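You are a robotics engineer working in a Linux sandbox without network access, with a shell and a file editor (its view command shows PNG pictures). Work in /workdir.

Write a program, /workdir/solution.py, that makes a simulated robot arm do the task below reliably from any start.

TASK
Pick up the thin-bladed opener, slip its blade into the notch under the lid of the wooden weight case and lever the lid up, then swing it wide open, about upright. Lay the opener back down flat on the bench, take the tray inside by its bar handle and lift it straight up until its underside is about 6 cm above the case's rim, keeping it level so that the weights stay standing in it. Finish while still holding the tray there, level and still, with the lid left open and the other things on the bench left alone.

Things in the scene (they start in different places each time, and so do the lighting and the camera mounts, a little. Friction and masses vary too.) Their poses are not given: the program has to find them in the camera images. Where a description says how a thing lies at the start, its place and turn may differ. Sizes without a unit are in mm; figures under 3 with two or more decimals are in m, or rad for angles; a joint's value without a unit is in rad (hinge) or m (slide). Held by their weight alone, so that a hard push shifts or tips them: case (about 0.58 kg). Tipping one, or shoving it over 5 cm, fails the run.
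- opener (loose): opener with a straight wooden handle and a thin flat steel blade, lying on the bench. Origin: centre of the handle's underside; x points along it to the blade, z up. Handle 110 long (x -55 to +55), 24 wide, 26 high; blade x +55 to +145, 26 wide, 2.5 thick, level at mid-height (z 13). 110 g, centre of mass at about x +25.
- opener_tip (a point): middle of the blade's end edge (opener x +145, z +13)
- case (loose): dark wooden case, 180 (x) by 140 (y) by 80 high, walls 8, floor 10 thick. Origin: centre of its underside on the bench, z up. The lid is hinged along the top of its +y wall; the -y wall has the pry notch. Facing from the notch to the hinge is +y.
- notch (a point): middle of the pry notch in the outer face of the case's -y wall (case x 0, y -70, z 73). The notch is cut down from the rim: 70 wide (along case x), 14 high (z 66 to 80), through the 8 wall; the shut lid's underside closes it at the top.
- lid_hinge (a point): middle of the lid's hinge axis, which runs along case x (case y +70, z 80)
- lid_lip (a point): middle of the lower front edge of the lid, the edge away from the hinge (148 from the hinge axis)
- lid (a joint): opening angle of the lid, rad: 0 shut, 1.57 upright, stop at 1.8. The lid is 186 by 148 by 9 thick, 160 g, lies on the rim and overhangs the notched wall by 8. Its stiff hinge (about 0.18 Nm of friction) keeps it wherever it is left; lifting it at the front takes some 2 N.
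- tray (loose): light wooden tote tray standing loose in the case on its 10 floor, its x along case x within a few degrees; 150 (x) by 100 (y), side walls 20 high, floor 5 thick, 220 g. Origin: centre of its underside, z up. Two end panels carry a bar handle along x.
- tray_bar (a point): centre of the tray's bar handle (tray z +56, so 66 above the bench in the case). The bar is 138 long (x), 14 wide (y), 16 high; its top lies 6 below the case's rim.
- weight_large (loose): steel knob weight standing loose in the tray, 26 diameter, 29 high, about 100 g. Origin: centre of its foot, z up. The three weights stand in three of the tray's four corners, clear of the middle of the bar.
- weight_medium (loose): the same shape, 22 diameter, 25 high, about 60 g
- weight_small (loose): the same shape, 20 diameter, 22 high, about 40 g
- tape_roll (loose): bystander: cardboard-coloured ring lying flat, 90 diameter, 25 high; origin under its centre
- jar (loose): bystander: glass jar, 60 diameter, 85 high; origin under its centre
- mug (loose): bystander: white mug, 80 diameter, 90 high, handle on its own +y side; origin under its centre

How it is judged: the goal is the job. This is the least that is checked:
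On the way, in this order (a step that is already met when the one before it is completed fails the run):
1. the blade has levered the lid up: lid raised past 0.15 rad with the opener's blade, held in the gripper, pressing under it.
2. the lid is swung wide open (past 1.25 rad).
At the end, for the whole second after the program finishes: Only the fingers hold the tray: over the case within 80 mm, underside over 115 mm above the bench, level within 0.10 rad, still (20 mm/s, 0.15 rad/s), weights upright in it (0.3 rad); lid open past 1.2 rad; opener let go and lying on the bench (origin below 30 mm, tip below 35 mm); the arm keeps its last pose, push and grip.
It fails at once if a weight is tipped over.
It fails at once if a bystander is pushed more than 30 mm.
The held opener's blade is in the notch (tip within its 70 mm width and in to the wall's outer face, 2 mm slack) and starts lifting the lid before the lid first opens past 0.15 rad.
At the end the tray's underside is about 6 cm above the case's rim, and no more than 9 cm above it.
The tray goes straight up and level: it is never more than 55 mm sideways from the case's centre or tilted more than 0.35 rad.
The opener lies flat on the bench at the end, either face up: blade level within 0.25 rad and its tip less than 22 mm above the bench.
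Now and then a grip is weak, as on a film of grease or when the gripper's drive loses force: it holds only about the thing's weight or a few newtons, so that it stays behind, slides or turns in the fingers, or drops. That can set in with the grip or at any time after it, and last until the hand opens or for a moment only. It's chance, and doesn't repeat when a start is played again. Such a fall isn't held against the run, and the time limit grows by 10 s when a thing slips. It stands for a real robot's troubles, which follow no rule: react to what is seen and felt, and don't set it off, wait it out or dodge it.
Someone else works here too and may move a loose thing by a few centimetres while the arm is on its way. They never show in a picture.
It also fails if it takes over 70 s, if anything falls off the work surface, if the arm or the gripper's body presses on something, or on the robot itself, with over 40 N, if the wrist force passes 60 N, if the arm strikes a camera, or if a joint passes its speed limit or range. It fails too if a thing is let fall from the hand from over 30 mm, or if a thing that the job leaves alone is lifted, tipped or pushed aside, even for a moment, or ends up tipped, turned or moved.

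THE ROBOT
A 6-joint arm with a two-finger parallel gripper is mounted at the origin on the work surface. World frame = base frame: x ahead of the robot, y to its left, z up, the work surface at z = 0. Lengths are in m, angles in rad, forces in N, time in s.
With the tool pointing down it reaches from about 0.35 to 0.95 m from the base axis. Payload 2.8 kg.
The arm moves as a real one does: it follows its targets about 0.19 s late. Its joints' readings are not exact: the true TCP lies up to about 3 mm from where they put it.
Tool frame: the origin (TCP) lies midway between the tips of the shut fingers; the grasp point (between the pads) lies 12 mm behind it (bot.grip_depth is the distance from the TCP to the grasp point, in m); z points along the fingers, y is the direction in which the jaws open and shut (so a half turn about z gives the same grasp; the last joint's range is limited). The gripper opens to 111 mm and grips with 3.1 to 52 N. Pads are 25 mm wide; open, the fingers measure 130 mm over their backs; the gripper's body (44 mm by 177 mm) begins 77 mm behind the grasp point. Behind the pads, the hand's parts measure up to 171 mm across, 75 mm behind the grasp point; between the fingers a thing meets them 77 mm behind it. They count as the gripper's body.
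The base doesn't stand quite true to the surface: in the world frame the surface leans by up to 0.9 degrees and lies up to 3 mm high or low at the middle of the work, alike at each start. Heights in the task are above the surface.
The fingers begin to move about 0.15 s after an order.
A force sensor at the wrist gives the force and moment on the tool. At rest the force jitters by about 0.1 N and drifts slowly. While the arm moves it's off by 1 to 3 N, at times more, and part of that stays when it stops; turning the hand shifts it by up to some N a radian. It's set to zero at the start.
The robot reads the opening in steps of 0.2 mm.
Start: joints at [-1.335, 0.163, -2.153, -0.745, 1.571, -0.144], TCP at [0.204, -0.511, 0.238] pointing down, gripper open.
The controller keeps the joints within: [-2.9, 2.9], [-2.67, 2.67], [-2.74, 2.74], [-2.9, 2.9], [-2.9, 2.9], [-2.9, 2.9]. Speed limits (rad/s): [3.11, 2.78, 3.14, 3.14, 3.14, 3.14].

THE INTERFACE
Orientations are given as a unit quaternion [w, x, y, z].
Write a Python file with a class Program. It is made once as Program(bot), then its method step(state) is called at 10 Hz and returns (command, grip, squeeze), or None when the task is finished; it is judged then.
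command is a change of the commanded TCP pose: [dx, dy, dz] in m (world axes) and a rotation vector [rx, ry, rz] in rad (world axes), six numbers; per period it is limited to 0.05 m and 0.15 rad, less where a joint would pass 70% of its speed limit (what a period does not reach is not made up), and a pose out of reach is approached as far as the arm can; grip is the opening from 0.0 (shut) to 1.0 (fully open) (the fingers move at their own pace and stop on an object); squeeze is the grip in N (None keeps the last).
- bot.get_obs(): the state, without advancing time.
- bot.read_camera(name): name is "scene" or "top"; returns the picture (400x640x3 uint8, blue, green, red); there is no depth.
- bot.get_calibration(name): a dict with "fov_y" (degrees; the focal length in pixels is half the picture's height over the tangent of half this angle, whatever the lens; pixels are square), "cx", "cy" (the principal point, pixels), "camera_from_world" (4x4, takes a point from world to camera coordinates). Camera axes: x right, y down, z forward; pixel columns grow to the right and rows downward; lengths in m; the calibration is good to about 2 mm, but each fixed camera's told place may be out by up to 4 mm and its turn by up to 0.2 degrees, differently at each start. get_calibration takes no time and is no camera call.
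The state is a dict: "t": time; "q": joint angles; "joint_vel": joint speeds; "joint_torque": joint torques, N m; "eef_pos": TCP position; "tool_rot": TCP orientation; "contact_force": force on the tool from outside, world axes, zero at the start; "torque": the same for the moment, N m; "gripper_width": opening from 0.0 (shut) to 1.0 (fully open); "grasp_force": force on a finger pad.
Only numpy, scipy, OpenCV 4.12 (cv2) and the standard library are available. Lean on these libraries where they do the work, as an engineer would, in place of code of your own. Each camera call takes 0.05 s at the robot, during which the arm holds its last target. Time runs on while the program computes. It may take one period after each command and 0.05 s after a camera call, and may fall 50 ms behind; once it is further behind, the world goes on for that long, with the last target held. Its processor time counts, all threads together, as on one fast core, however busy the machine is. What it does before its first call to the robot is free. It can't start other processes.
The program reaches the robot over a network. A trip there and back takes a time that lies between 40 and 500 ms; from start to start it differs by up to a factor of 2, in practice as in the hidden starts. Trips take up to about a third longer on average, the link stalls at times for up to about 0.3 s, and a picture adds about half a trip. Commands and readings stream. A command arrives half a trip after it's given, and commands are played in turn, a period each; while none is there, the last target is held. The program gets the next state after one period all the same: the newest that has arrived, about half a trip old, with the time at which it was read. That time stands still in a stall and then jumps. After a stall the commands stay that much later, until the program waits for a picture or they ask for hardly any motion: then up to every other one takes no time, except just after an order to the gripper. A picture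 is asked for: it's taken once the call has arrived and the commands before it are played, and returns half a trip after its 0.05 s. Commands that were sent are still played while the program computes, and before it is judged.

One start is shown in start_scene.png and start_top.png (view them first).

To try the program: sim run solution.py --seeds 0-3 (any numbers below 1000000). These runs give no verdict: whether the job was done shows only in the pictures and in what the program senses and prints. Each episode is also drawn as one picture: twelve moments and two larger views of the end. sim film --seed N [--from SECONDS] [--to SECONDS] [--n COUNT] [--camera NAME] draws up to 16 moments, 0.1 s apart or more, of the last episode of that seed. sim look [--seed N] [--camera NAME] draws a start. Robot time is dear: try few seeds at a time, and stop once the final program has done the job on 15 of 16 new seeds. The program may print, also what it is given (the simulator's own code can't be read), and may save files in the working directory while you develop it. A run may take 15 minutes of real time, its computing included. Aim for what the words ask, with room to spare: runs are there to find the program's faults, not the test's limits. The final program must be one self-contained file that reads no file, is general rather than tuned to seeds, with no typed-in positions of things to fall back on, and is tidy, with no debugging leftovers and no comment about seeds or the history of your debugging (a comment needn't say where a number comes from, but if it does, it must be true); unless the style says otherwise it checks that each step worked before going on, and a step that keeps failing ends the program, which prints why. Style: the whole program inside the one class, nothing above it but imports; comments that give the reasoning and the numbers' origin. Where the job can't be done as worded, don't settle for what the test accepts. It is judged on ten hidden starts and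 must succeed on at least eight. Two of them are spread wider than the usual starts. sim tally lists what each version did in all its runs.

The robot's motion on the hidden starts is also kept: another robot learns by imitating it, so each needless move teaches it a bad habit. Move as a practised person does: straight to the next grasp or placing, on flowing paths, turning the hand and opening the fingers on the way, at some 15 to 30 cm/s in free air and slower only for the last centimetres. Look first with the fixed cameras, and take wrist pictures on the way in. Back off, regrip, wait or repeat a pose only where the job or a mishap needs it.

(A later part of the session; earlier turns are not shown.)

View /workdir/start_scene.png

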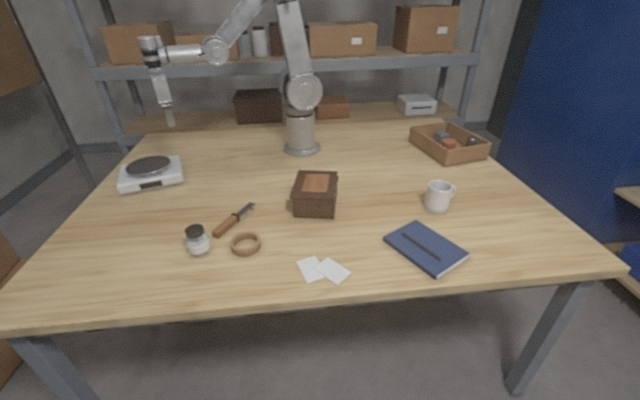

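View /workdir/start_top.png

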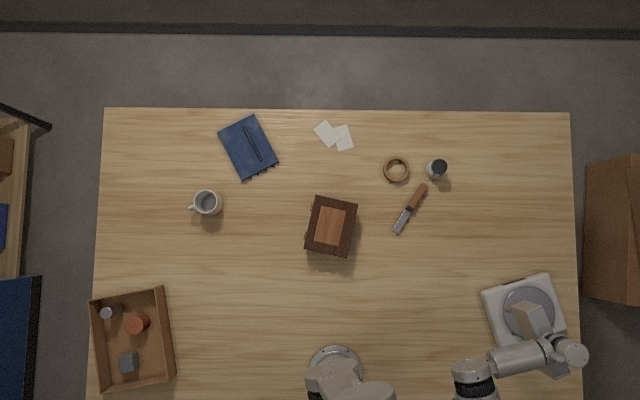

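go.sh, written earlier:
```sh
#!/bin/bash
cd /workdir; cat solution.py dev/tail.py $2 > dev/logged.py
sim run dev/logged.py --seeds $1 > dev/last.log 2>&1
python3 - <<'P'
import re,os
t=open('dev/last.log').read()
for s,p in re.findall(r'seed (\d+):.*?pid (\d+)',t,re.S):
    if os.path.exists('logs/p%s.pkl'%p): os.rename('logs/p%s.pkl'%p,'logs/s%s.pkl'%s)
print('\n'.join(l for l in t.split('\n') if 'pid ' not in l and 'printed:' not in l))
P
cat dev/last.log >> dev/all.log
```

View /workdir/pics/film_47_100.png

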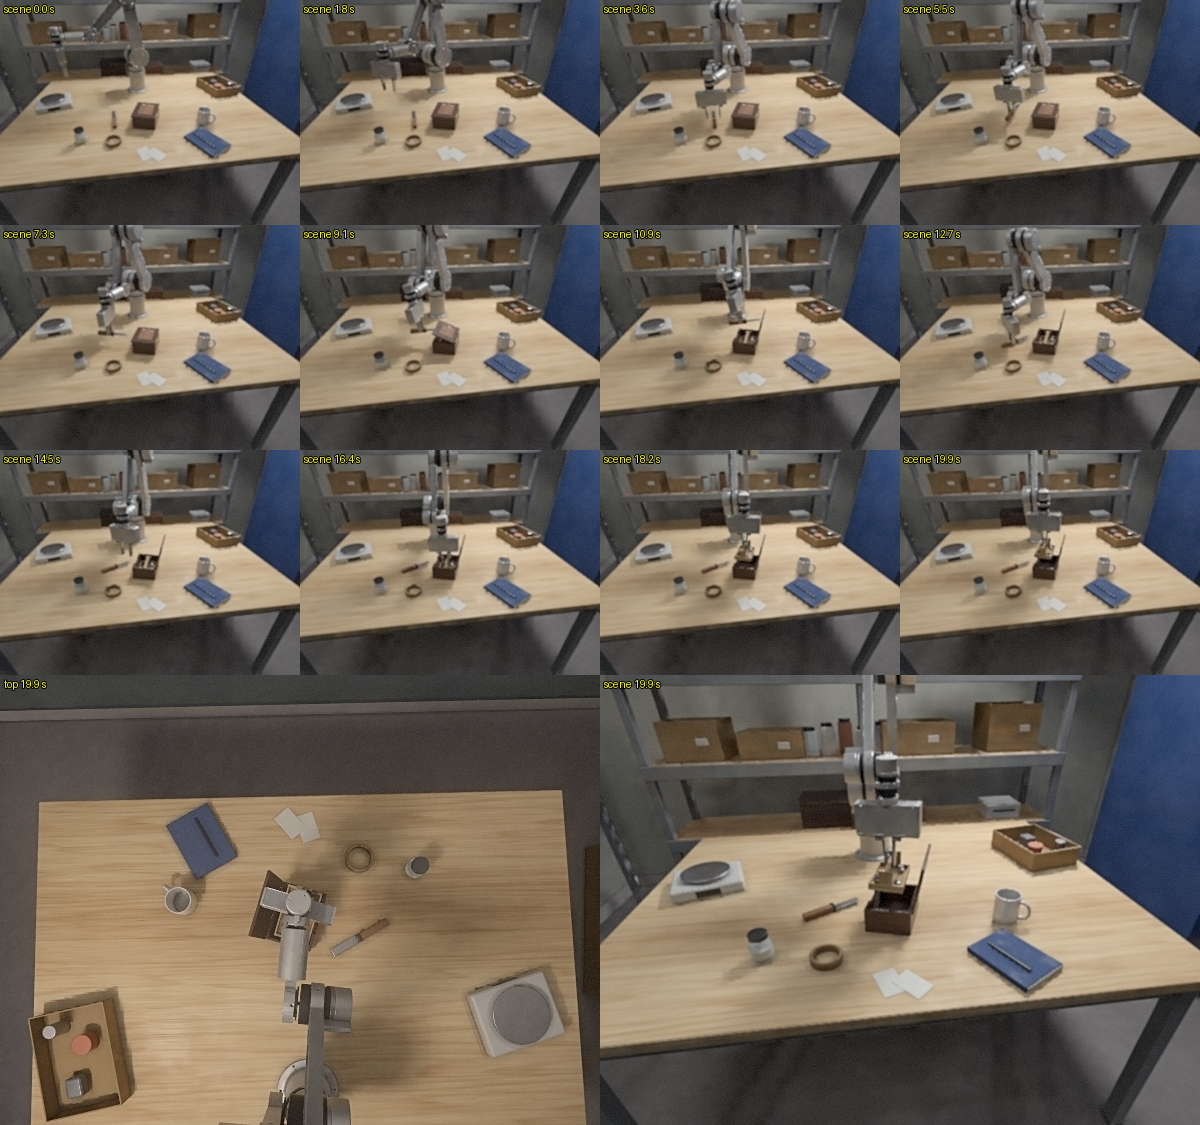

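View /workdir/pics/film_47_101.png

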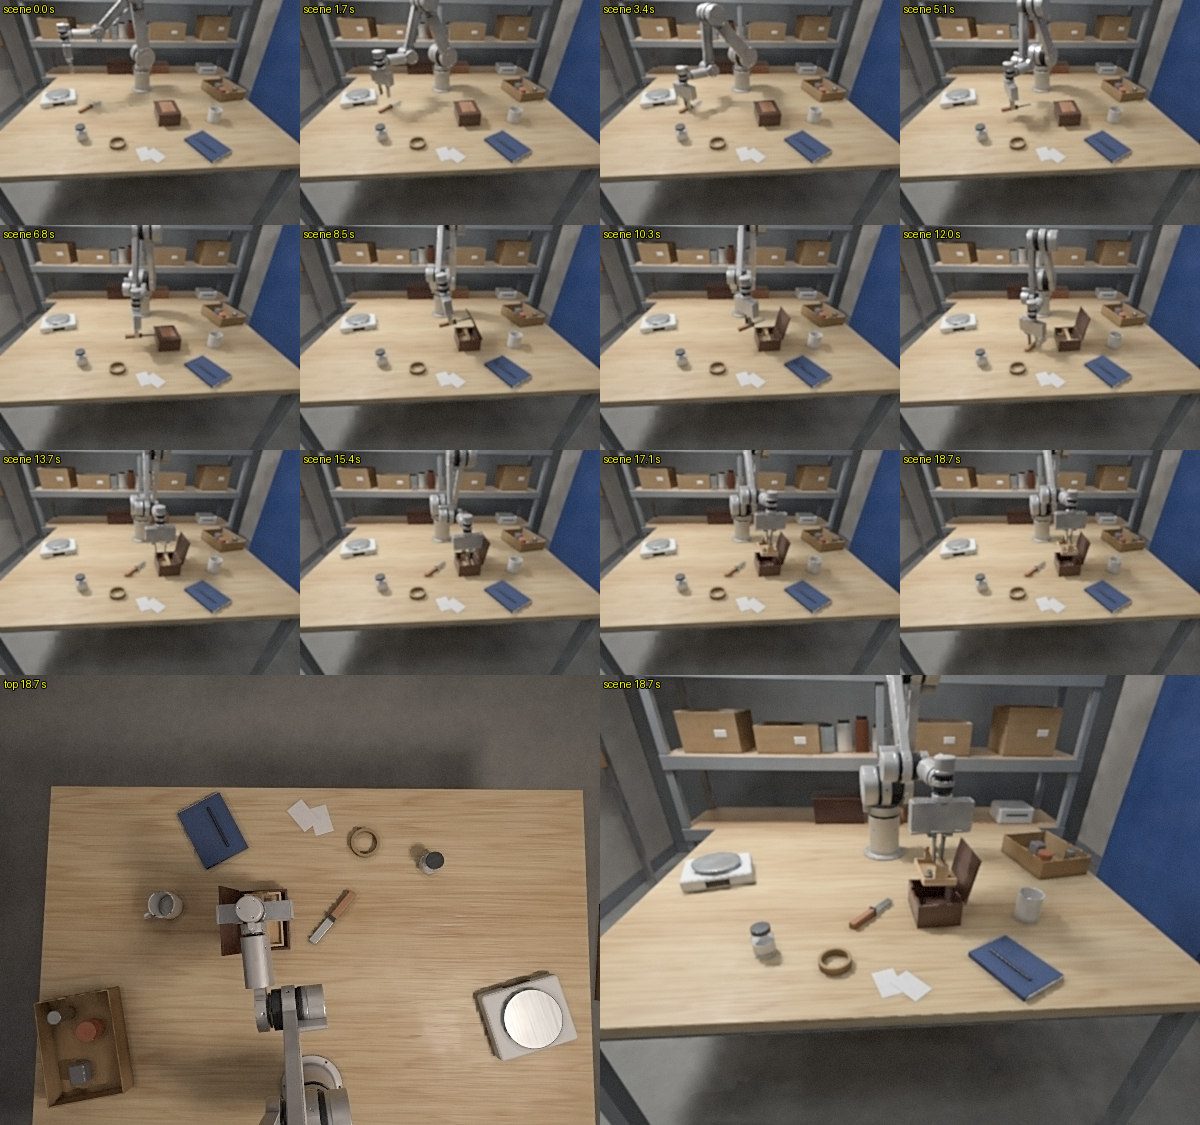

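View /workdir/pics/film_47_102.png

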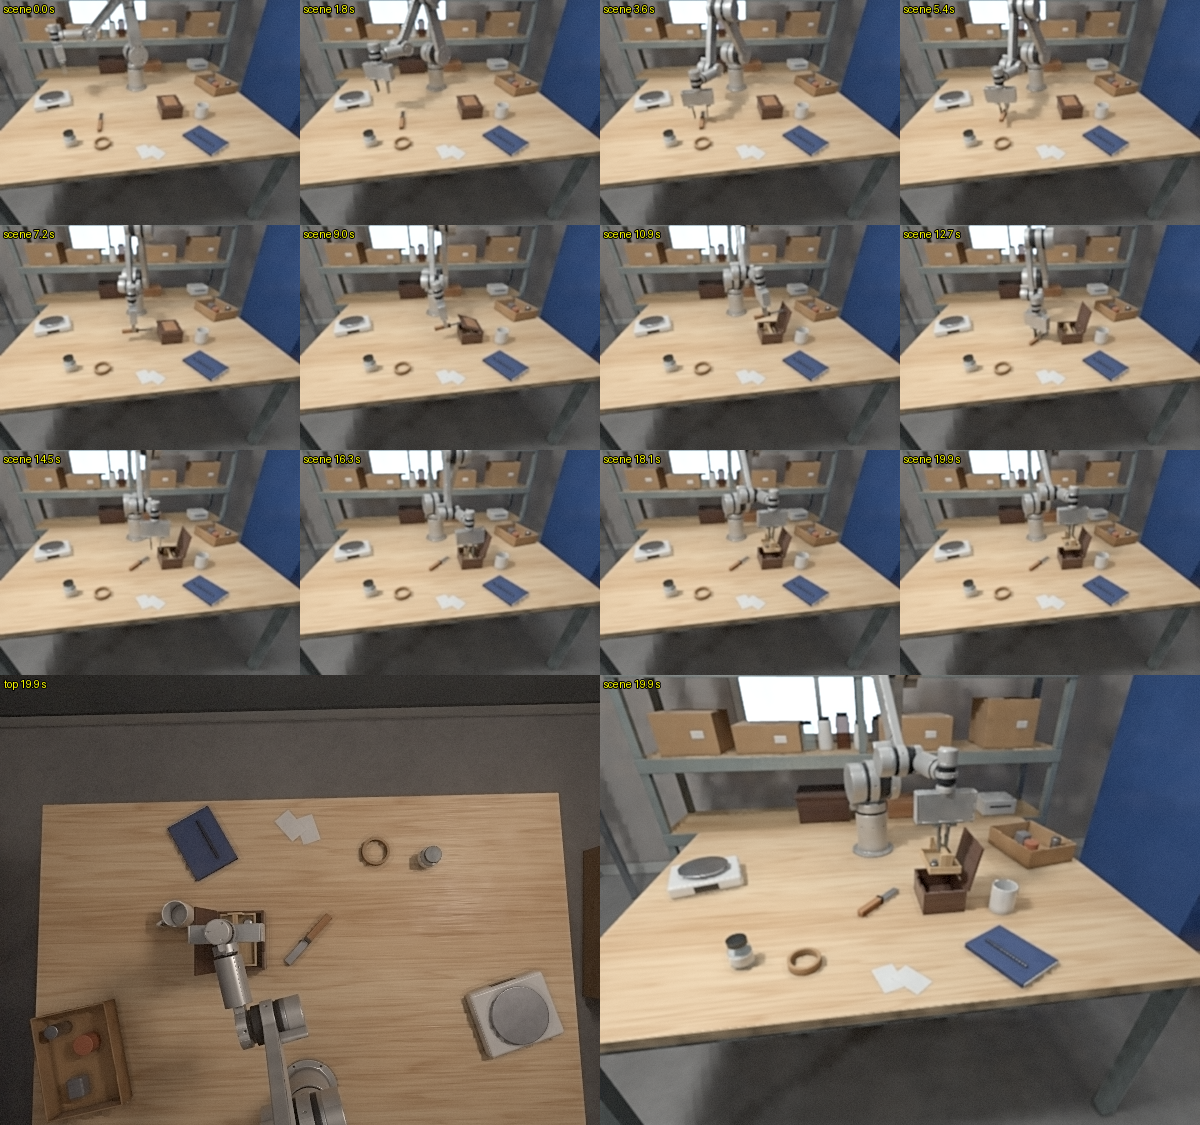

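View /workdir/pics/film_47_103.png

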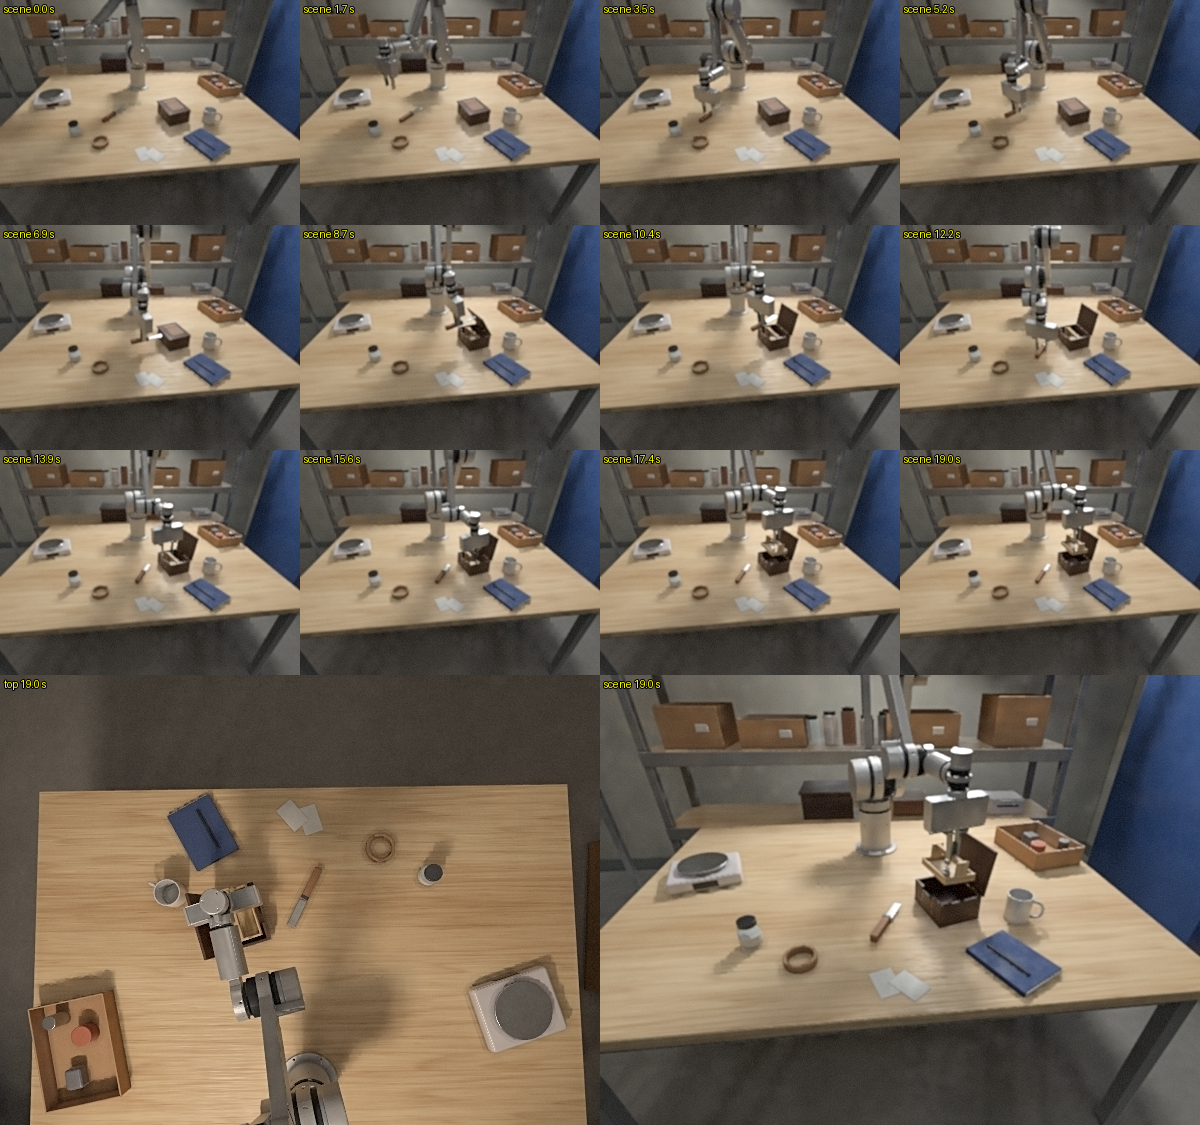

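```bash
cd /workdir && sim run solution.py --seeds 104-107
```

```text
seed 104: ran (19.37 s, 0.24 s of it while the program computed)
  peaks (forces smoothed over 0.04 s; joint_speed as a share of its limit): {'wrist_N': 6.76, 'joint_speed': 0.39}
  printed:
    Done: the lid is open, the opener lies on the bench and the tray is held up.
seed 105: ran (24.63 s, 0.26 s of it while the program computed)
  peaks (forces smoothed over 0.04 s; joint_speed as a share of its limit): {'wrist_N': 11.01, 'joint_speed': 0.36}; upsets: ['opener was moved 29 mm at 1.4 s']
  printed:
    The opener has slipped in the fingers.
    Done: the lid is open, the opener lies on the bench and the tray is held up.
seed 106: ran (19.47 s, 0.26 s of it while the program computed)
  peaks (forces smoothed over 0.04 s; joint_speed as a share of its limit): {'wrist_N': 5.06, 'joint_speed': 0.36}
  printed:
    Done: the lid is open, the opener lies on the bench and the tray is held up.
seed 107: ran (19.52 s, 0.28 s of it while the program computed)
  peaks (forces smoothed over 0.04 s; joint_speed as a share of its limit): {'wrist_N': 6.01, 'joint_speed': 0.41}
  printed:
    Done: the lid is open, the opener lies on the bench and the tray is held up.
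seed 104 drawn, picture: /workdir/pics/film_51_104.png
seed 105 drawn, picture: /workdir/pics/film_51_105.png
seed 106 drawn, picture: /workdir/pics/film_51_106.png
seed 107 drawn, picture: /workdir/pics/film_51_107.png
4 run
```

View /workdir/pics/film_51_105.png

```bash
cd /workdir && sim film --seed 105 --from 2.5 --to 10 --n 16 --camera scene; cat dev/go.sh; cat dev/tail.py 2>/dev/null | head -80; ls dev
```

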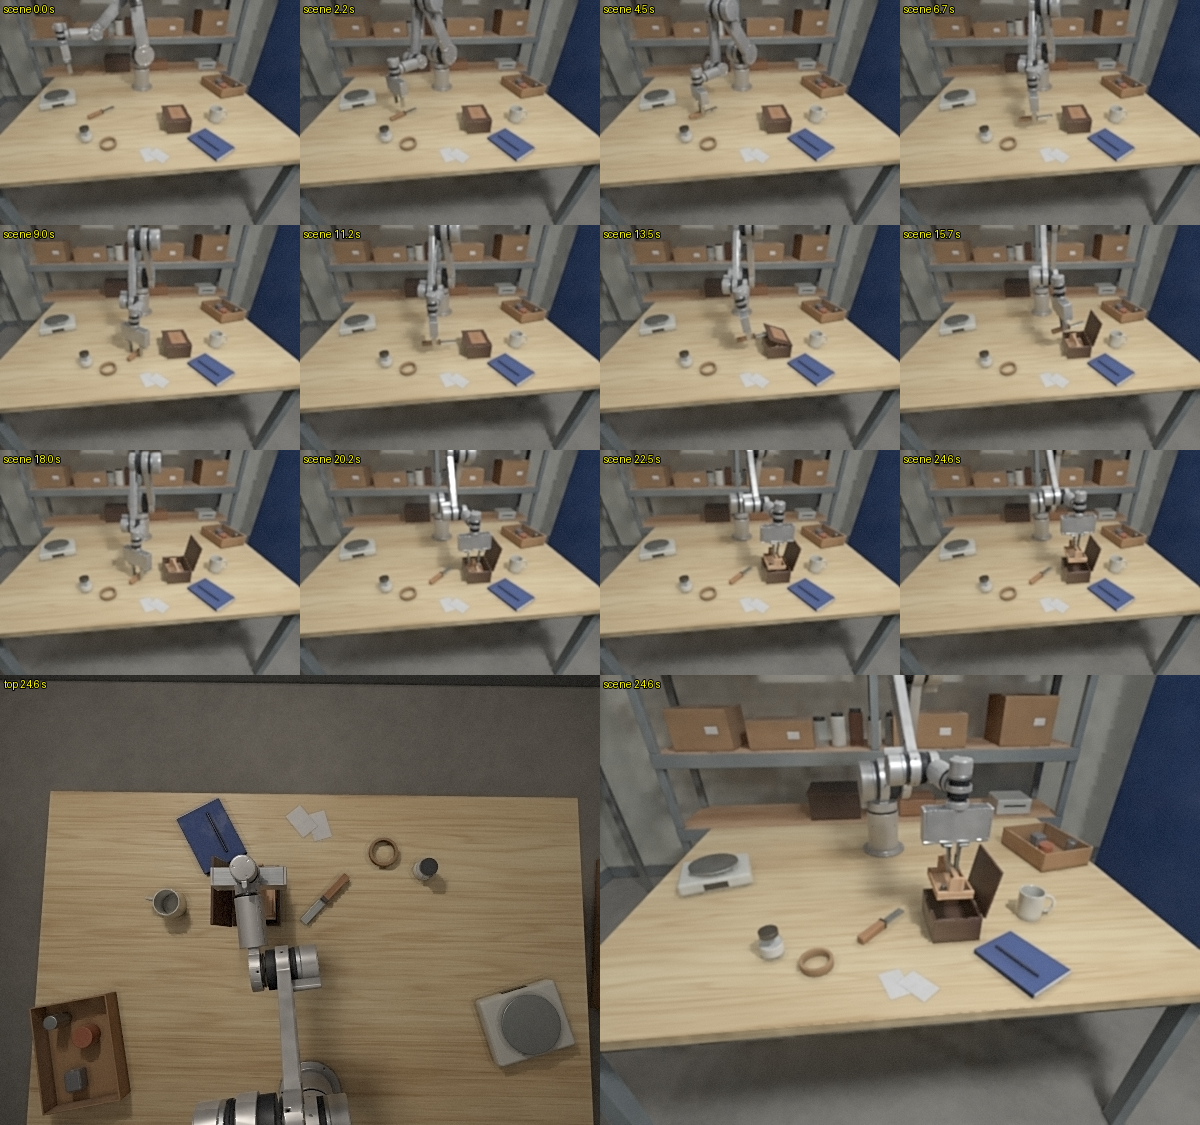

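```text
picture: /workdir/pics/part_3_105.png
#!/bin/bash
cd /workdir; cat solution.py dev/tail.py $2 > dev/logged.py
sim run dev/logged.py --seeds $1 > dev/last.log 2>&1
python3 - <<'P'
import re,os
t=open('dev/last.log').read()
for s,p in re.findall(r'seed (\d+):.*?pid (\d+)',t,re.S):
    if os.path.exists('logs/p%s.pkl'%p): os.rename('logs/p%s.pkl'%p,'logs/s%s.pkl'%s)
print('\n'.join(l for l in t.split('\n') if 'pid ' not in l and 'printed:' not in l))
P
cat dev/last.log >> dev/all.log


import os as _os, pickle as _pk, time as _time
_Base = Program
class _Spy:
    def __init__(s, bot): s.b = bot; s.shots = []; s.grip_depth = bot.grip_depth
    def get_obs(s): return s.b.get_obs()
    def get_calibration(s, n): return s.b.get_calibration(n)
    def read_camera(s, n):
        im = s.b.read_camera(n); r = ('shot', n, im, s.b.get_calibration(n), s.b.get_obs())
        _pk.dump(r, s.f); return im
class Program(_Base):
    def __init__(s, bot):
        spy = _Spy(bot); spy.f = s._f = open('/workdir/logs/p%d.pkl' % _os.getpid(), 'wb')
        print('pid', _os.getpid()); _Base.__init__(s, spy)
    def step(s, st):
        t = _time.process_time(); r = _Base.step(s, st)
        g, names = s.script, []
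        while g is not None and g.gi_frame is not None:
            names.append(g.gi_code.co_name); g = g.gi_yieldfrom
        _pk.dump(('step', st, s.target.copy(), r, '/'.join(names[1:]), _time.process_time() - t,
                  {k: np.array(v) for k, v in vars(s).items() if k in ('case', 'opener', 'hold', 'tray')}, dict(s.shift)), s._f); s._f.flush()
        return r
    def fit(s, views, model, guess, spread, others=()):
        import sys
        r = _Base.fit(s, views, model, guess, spread, others); n = sys._getframe(1).f_code.co_name
        if n == 'track_hold': print('hold', (r[0][[0, 2, 4]] * 1000).round(), 'q%.2f' % r[1])
        return r
all.log
cap.log
cap.py
e_final.py
ed.py
go.sh
inj.py
kin.py
last.log
logged.py
m_scene.png
m_top.png
off.py
pl.py
plan.json
plan.py
shots.py
skew.py
t1.py
t10.py
t11.py
t12.py
t2.py
t3.py
t4.py
t5.py
t6.py
t7.py
t8.py
t9.py
tab.py
tail.py
touch.py
touch4739.pkl
touch4740.pkl
u.py
v0.py
z.png
z2.png
```

View /workdir/pics/part_3_105.png

```bash
cd /workdir && grep -n "upsets" dev/all.log | sed 's/.*upsets/upsets/' | sort | uniq | head -30; grep -n "hold" dev/all.log | tail -60; cat dev/shots.py dev/u.py dev/t10.py dev/t11.py dev/t12.py
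```

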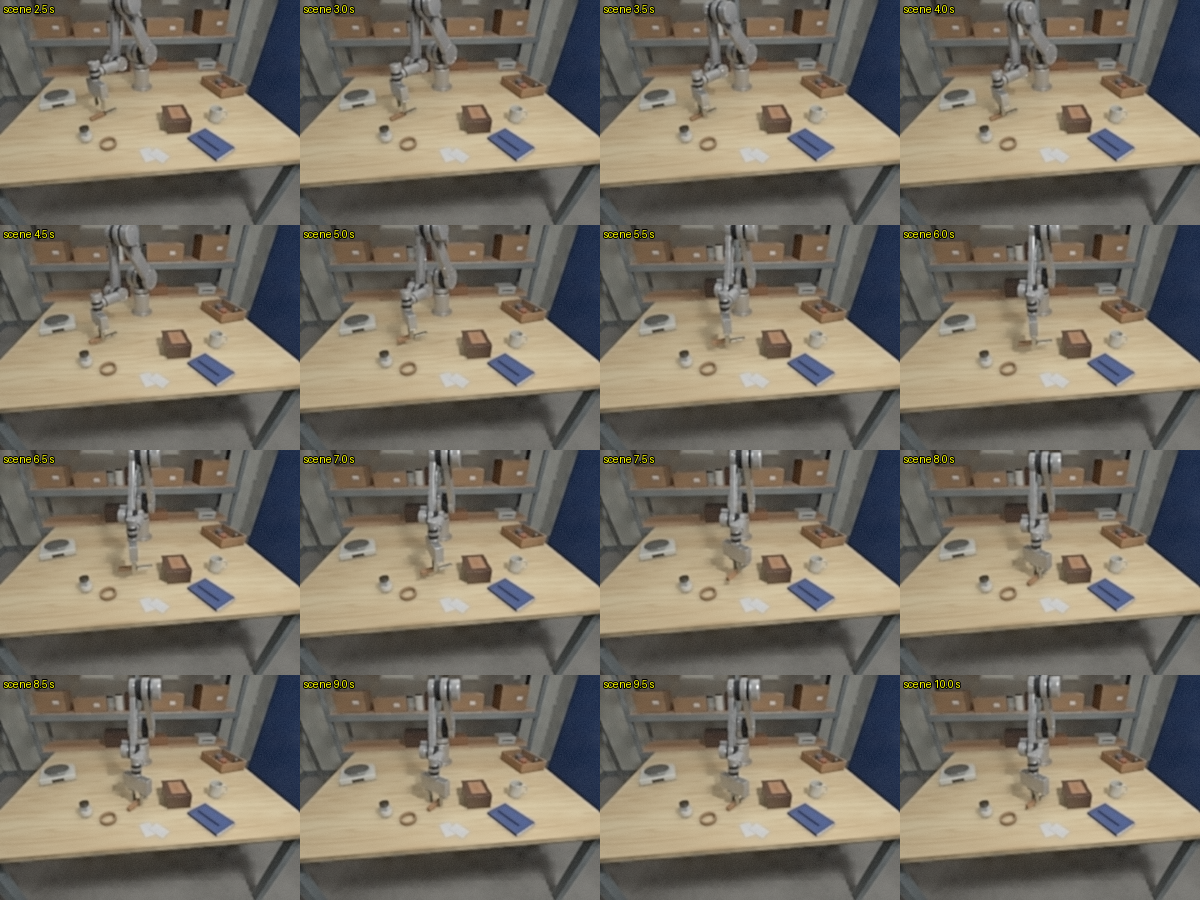

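```text
upsets: ['opener was moved 16 mm at 1.8 s']
upsets: ['opener was moved 19 mm at 1.8 s']
upsets: ['opener was moved 22 mm at 2.0 s']
upsets: ['opener was moved 25 mm at 1.6 s']
upsets: ['opener was moved 32 mm at 1.9 s']
22:    hold [-0.  0.  0.  0.  0.  0.] [0.0036 0.0019 0.0008 0.     0.0642 0.    ] 0.45910245 0.3889356041327119
24:    hold [-0.006  0.     0.     0.     0.     0.   ] [ 0.0018 -0.0006  0.0011  0.      0.0374  0.    ] 0.500039 0.38025126978755
41:    hold [0.006 0.    0.    0.    0.    0.   ] [ 0.0074 -0.0001  0.002   0.      0.0368  0.    ] 0.6176872 0.4429938141256571
43:    hold [-0.006  0.     0.     0.     0.     0.   ] [ 0.0088 -0.0008  0.0016  0.      0.0118  0.    ] 0.67553484 0.5211540404707193
69:    hold [-0.  0.  0.  0.  0.  0.] [ 0.0056 -0.0018  0.005   0.      0.0296  0.    ] 0.4790257 0.42954406328499317
71:    hold [-0.012  0.     0.     0.     0.     0.   ] [-0.0013  0.0009  0.0041  0.      0.0305  0.    ] 0.5374865 0.4563822075724602
87:    hold [-0.  0.  0.  0.  0.  0.] [-0.003  -0.0027  0.0001  0.      0.0053  0.    ] 0.543947 0.3560757413506508
89:    hold [-0.  0.  0.  0.  0.  0.] [ 0.0052 -0.0019  0.0034  0.      0.026   0.    ] 0.49150193 0.3759193392470479
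121:    hold [0.006 0.    0.    0.    0.    0.   ] [ 0.0017 -0.0023  0.0007  0.      0.0095  0.    ] 0.64529455 0.4134755292907357
125:    hold [-0.     0.    -0.004  0.     0.2    0.   ] [-0.0015 -0.002   0.0015  0.      0.2619  0.    ] 0.73421943 0.39421783154830337
129:    hold [0.006 0.    0.    0.    0.    0.   ] [ 0.001  -0.004   0.0012  0.      0.0187  0.    ] 0.65474814 0.4016171391122043
131:    hold [-0.006  0.     0.     0.     0.     0.   ] [-0.0019 -0.0018  0.0009  0.     -0.0228  0.    ] 0.60841864 0.40702144522219896
148:    hold [-0.  0.  0.  0.  0.  0.] [-0.0016  0.0081 -0.0012  0.      0.0109  0.    ] 0.47331372 0.36005079047754407
151:    hold [-0.018  0.     0.     0.     1.1    0.   ] [-1.6600e-02 -7.5000e-03 -1.1000e-03  0.0000e+00  1.1016e+00  0.0000e+00] 0.27903396 0.14429050870239735
155:    hold [-0.  0.  0.  0.  0.  0.] [-0.0032  0.0036  0.004   0.      0.0139  0.    ] 0.55997217 0.3849305287003517
157:    hold [-0.  0.  0.  0.  0.  0.] [-0.003   0.0041  0.0064  0.      0.048   0.    ] 0.67245704 0.4555869922041893
198:    hold [0.012 0.    0.    0.    0.    0.   ] [ 0.0082 -0.0013 -0.0007  0.      0.0465  0.    ] 0.5381587 0.38496821792796254
200:    hold [-0.  0.  0.  0.  0.  0.] [-0.0073 -0.0033  0.0082  0.      0.0515  0.    ] 0.6464364 0.46295667067170143
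231:    hold [0.024 0.    0.    0.    0.    0.   ] [0.024 0.    0.    0.    0.    0.   ] 0.0 0.14002470672130585
255:    hold [0.006 0.    0.    0.    0.    0.   ] [ 0.0038 -0.0039  0.0001  0.     -0.0027  0.    ] 0.58069396 0.4513384457677603
259:    hold [0.012 0.    0.    0.    0.9   0.   ] [-0.008   0.0044 -0.0129  0.      0.1159  0.    ] 0.36044624 0.265447873973244
265:    hold [-0.     0.    -0.004  0.     0.     0.   ] [-0.0018 -0.0038  0.0008  0.      0.0484  0.    ] 0.6746462 0.42001969274133444
267:    hold [-0.     0.    -0.004  0.     0.     0.   ] [ 0.0006 -0.0004 -0.0012  0.      0.0236  0.    ] 0.5979786 0.49753635935485363
284:    hold [-0.  0.  0.  0.  0.  0.] [ 0.0021 -0.0035 -0.0017  0.      0.0146  0.    ] 0.5874779 0.37442175205796957
287:    hold [-0.006  0.     0.     0.     0.     0.   ] [-0.0034 -0.0018 -0.0079  0.      0.0043  0.    ] 0.5934166 0.3239454785361886
308:    hold [-0.  0.  0.  0.  0.  0.] [-0.004   0.005  -0.0018  0.      0.0427  0.    ] 0.6762704 0.4423195933923125
310:    hold [0.006 0.    0.    0.    0.    0.   ] [ 0.0018  0.0023  0.0017  0.     -0.0351  0.    ] 0.72315717 0.467772557400167
341:    hold [-0.  0.  0.  0.  0.  0.] [-0.0018  0.002  -0.0018  0.     -0.0042  0.    ] 0.6188761 0.36843288503587246
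343:    hold [-0.006  0.     0.     0.     0.     0.   ] [ 0.0005  0.0029  0.0027  0.     -0.0698  0.    ] 0.7193971 0.4558121180161834
360:    hold [-0.  0.  0.  0.  0.  0.] [-0.0036  0.0047 -0.0014  0.      0.046   0.    ] 0.6002606 0.4400432840920985
362:    hold [0.006 0.    0.    0.    0.    0.   ] [ 0.0045  0.0024  0.0036  0.     -0.03    0.    ] 0.6278198 0.4535334799438715
386:    hold [0.006 0.    0.    0.    0.    0.   ] [ 0.0018 -0.0022 -0.002   0.      0.0224  0.    ] 0.5137847 0.3055774951353669
388:    hold [-0.006  0.     0.     0.     0.     0.   ] [-0.0002 -0.0035 -0.0013  0.      0.0334  0.    ] 0.5842952 0.41618418600410223
410:    hold [-0.012  0.     0.     0.     0.     0.   ] [-0.007   0.0027  0.0006  0.     -0.0123  0.    ] 0.49288923 0.34745077043771744
414:    hold [ 0.024  0.     0.     0.    -1.05   0.   ] [ 0.0095 -0.002   0.      0.     -0.8817  0.    ] 0.34058958 0.27408983558416367
418:    hold [-0.006  0.     0.     0.     0.     0.   ] [-0.0031 -0.004   0.0017  0.      0.0238  0.    ] 0.46555337 0.3242827681824565
420:    hold [-0.  0.  0.  0.  0.  0.] [-0.005  -0.0008  0.0003  0.      0.0782  0.    ] 0.6416342 0.4273871183395386
438:    hold [  2.   1. -23.] q0.63
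439:    hold [ 1.  1. 23.] q0.73
445:    hold [  4.   3. -39.] q0.63
446:    hold [ 2.  3. 60.] q0.63
from u import *
import sys
S=[r for r in rd(sys.argv[1]) if r[0]=='shot']
o=[]
for _,n,im,c,st in S:
    q=np.int32(proj(c,st['eef_pos']+[0,.05,0]))-[80,65]
    a=cv2.warpAffine(im,np.array([[3,0,-q[0]*3],[0,3,-q[1]*3]],float),(480,390),flags=2)
    cv2.putText(a,'%.1f'%st['t'],(5,20),0,.6,(0,255,255));o.append(a)
cv2.imwrite('z2.png',grid(o[2:],4))
import pickle,cv2,numpy as np
def load(s): return pickle.load(open('/workdir/data/s%d.pkl'%s,'rb'))
def proj(c,P):
    P=np.asarray(P,float);T=c['camera_from_world'];f=200/np.tan(np.radians(c['fov_y'])/2)
    Q=P@T[:3,:3].T+T[:3,3]
    return Q[...,:2]/Q[...,2:]*f+[c['cx'],c['cy']]
def grid(ims,n):
    ims=list(ims)
    while len(ims)%n: ims.append(ims[0]*0)
    return np.vstack([np.hstack(ims[i:i+n]) for i in range(0,len(ims),n)])
def plot(series,fn,w=1800,h=230):
    o=[]
    for name,t,Y in series:
        Y=np.array(Y,float).reshape(len(t),-1);t=np.array(t);im=np.full((h,w,3),255,np.uint8)
        lo,hi=np.nanmin(Y),np.nanmax(Y);hi+=1e-9
        X=lambda t_:60+(t_-t[0])/(t[-1]-t[0])*(w-70)
        for k in np.arange(np.ceil(t[0]),t[-1]):
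            cv2.line(im,(int(X(k)),0),(int(X(k)),h),(225,)*3);cv2.putText(im,'%d'%k,(int(X(k)),h-2),0,.35,(0,0,0))
        for v in np.linspace(lo,hi,5):
            y=int(h-15-(v-lo)/(hi-lo)*(h-30));cv2.line(im,(60,y),(w,y),(225,)*3);cv2.putText(im,'%.3g'%v,(0,y+4),0,.4,(0,0,0))
        for j in range(Y.shape[1]):
            cv2.polylines(im,[np.c_[X(t),h-15-(Y[:,j]-lo)/(hi-lo)*(h-30)].astype(np.int32)],0,[(0,0,255),(0,160,0),(255,0,0),(0,0,0),(200,0,200),(0,180,180)][j])
        cv2.putText(im,name,(70,14),0,.5,(0,0,0));o.append(im)
    cv2.imwrite(fn,np.vstack(o))
def rd(s):
    f=open('/workdir/logs/s%s.pkl'%s,'rb');o=[]
    while 1:
        try:o.append(pickle.load(f))
        except Exception:return o
from off import *
import io,contextlib
np.set_printoptions(precision=1)
o=[]
for s in map(int,sys.argv[1].split(',')):
    R=[r for r in rd(s) if r[0]=='step'];c=R[-1][6]['case'];p=Program(Bot({'obs':R[0][1]}));C=p.frame(c)[:3,:3]
    pre=[r[1]['torque'] for r in R if r[4]=='lift_tray/close' and r[1]['grasp_force']==0][-5:]
    end=[r[1]['torque'] for r in R[-9:]]
    off=(np.linalg.inv(p.frame(R[-1][6]['tray']))@p.frame(R[-1][2]))[0,3]*1000
    com=off+(C.T@(np.mean(end,0)-np.mean(pre,0)))[1]/4.2*1000;lat=[]
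    for p,vs,a,b in replay(s):
        if a and 'open_lid' in a[4] and a[2][2]<.075:
            H=p.held(vs[0].hand)
            lat.append(p.fit(vs[:1],lambda d:p.opener_boxes(p.pose_of(H@p.frame(d))),np.zeros(6),[.01,.01,0,0,0,0])[0][1]*1000)
        if a and 'put_opener_down' in a[4] and b[6]['tray'].ndim:
            v=vs[0];T=p.frame(b[6]['tray'])
            corners=p.grid([-.043,.043],[-.029,.029],[.02]);patch=p.grid(np.linspace(-.018,.018,19),np.linspace(-.015,.015,15),[0])
            g=p.sample(v.maps[1],p.project(v,p.apply(T,corners[:,None]+patch)))
            f1=np.clip(g,0,.5).sum(1);lo=np.median(g[np.argmin(f1)]);f2=np.clip(g-lo-.15,0,None).sum(1);f3=(g>(g.max(1,keepdims=True)+lo)/2).sum(1)*(f1>f1.min())
            px=p.project(v,p.apply(T,p.grid(np.arange(-80,80,.5)/1000,np.arange(-60,60,.5)/1000,[.02]))).reshape(320,240,2)
            im=np.uint8(255*(p.sample(v.im,px)/255)**.7);cv2.putText(im,str(s),(5,20),0,.7,(0,255,255))
            o+=[im,cv2.cvtColor(np.uint8(np.clip(p.sample(v.maps[1],px)*100+128,0,255)),8)]
            break
    print(s,'com %.1f'%com,'lat',np.array(lat),'corr %.1f'%(com-lat[0]),f1,f2,f3)
cv2.imwrite('z.png',grid(o,8))
from off import *
o=[]
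for s,t0 in ((14,9.7),(4,9.3),(3,9.0)):
  for p,vs,a,b in replay(s):
    if a and abs(a[1]['t']-t0)<.2:
        p.case=b[6]['case'];print(vs[0].hand,vs[1].hand)
        pad=p.frame([.022,0,.016,0,0,0]);g=p.held(vs[1].hand)@pad
        sl=p.grid([0],[0],[0],[0],np.arange(-1.2,1.3,.1),[0])
        for v in vs:
            print((100*p.match(v,g@p.frame(sl)@np.linalg.inv(pad),p.opener_probes())).astype(int))
        p.track_hold(vs)
        for v in vs:
            T=p.pose_of(p.held(vs[1].hand))
            o+=[draw(p,v,v.im,p.opener_boxes(T),T,48,5),draw(p,v,np.uint8(np.dstack([np.clip(v.maps[1],0,1),v.hidden*.4,np.clip(v.maps[0],0,1)])*255),[],T,48,5)]
cv2.imwrite('z.png',grid(o,4))
from off import *
import io,contextlib
f=Program.fit
def fit(s,*a):
    r=f(s,*a)
    if sys._getframe(1).f_code.co_name=='track_hold': print((r[0][[0,2,4]]*1000).round(),end=' ')
    return r
Program.fit=fit
for s in (3,4,5,8,9,10,11,12,14):
    print('\n',s,end=' ')
    for p,vs,a,b in replay(s):
        if a and 'open_lid' in a[4]: p.case=b[6]['case'];p.track_hold(vs)
print()
p=Program(Bot(load(2)));p.survey(p.see());p.hold=p.frame([*p.HANDLE_GRIP,np.pi,0,0])
print(p.elbow_room([[.364,-.1533,.0613,0,0,0]]))
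for r in (.41,.44,.47,.52):
  for rel in (-.9,-.7,-.5,-.3):
    p.case=np.array([r*np.cos(.25),r*np.sin(.25),0,.25+rel,0,0,0]);t=time.process_time();P=p.plan_pry()
    print(r,rel,'skew %.2f'%(P[0,3]+np.pi/2-p.case[3]),(p.elbow_room(P[[0,1,5,8,12,19]])*1000).round(),round(time.process_time()-t,3))
```

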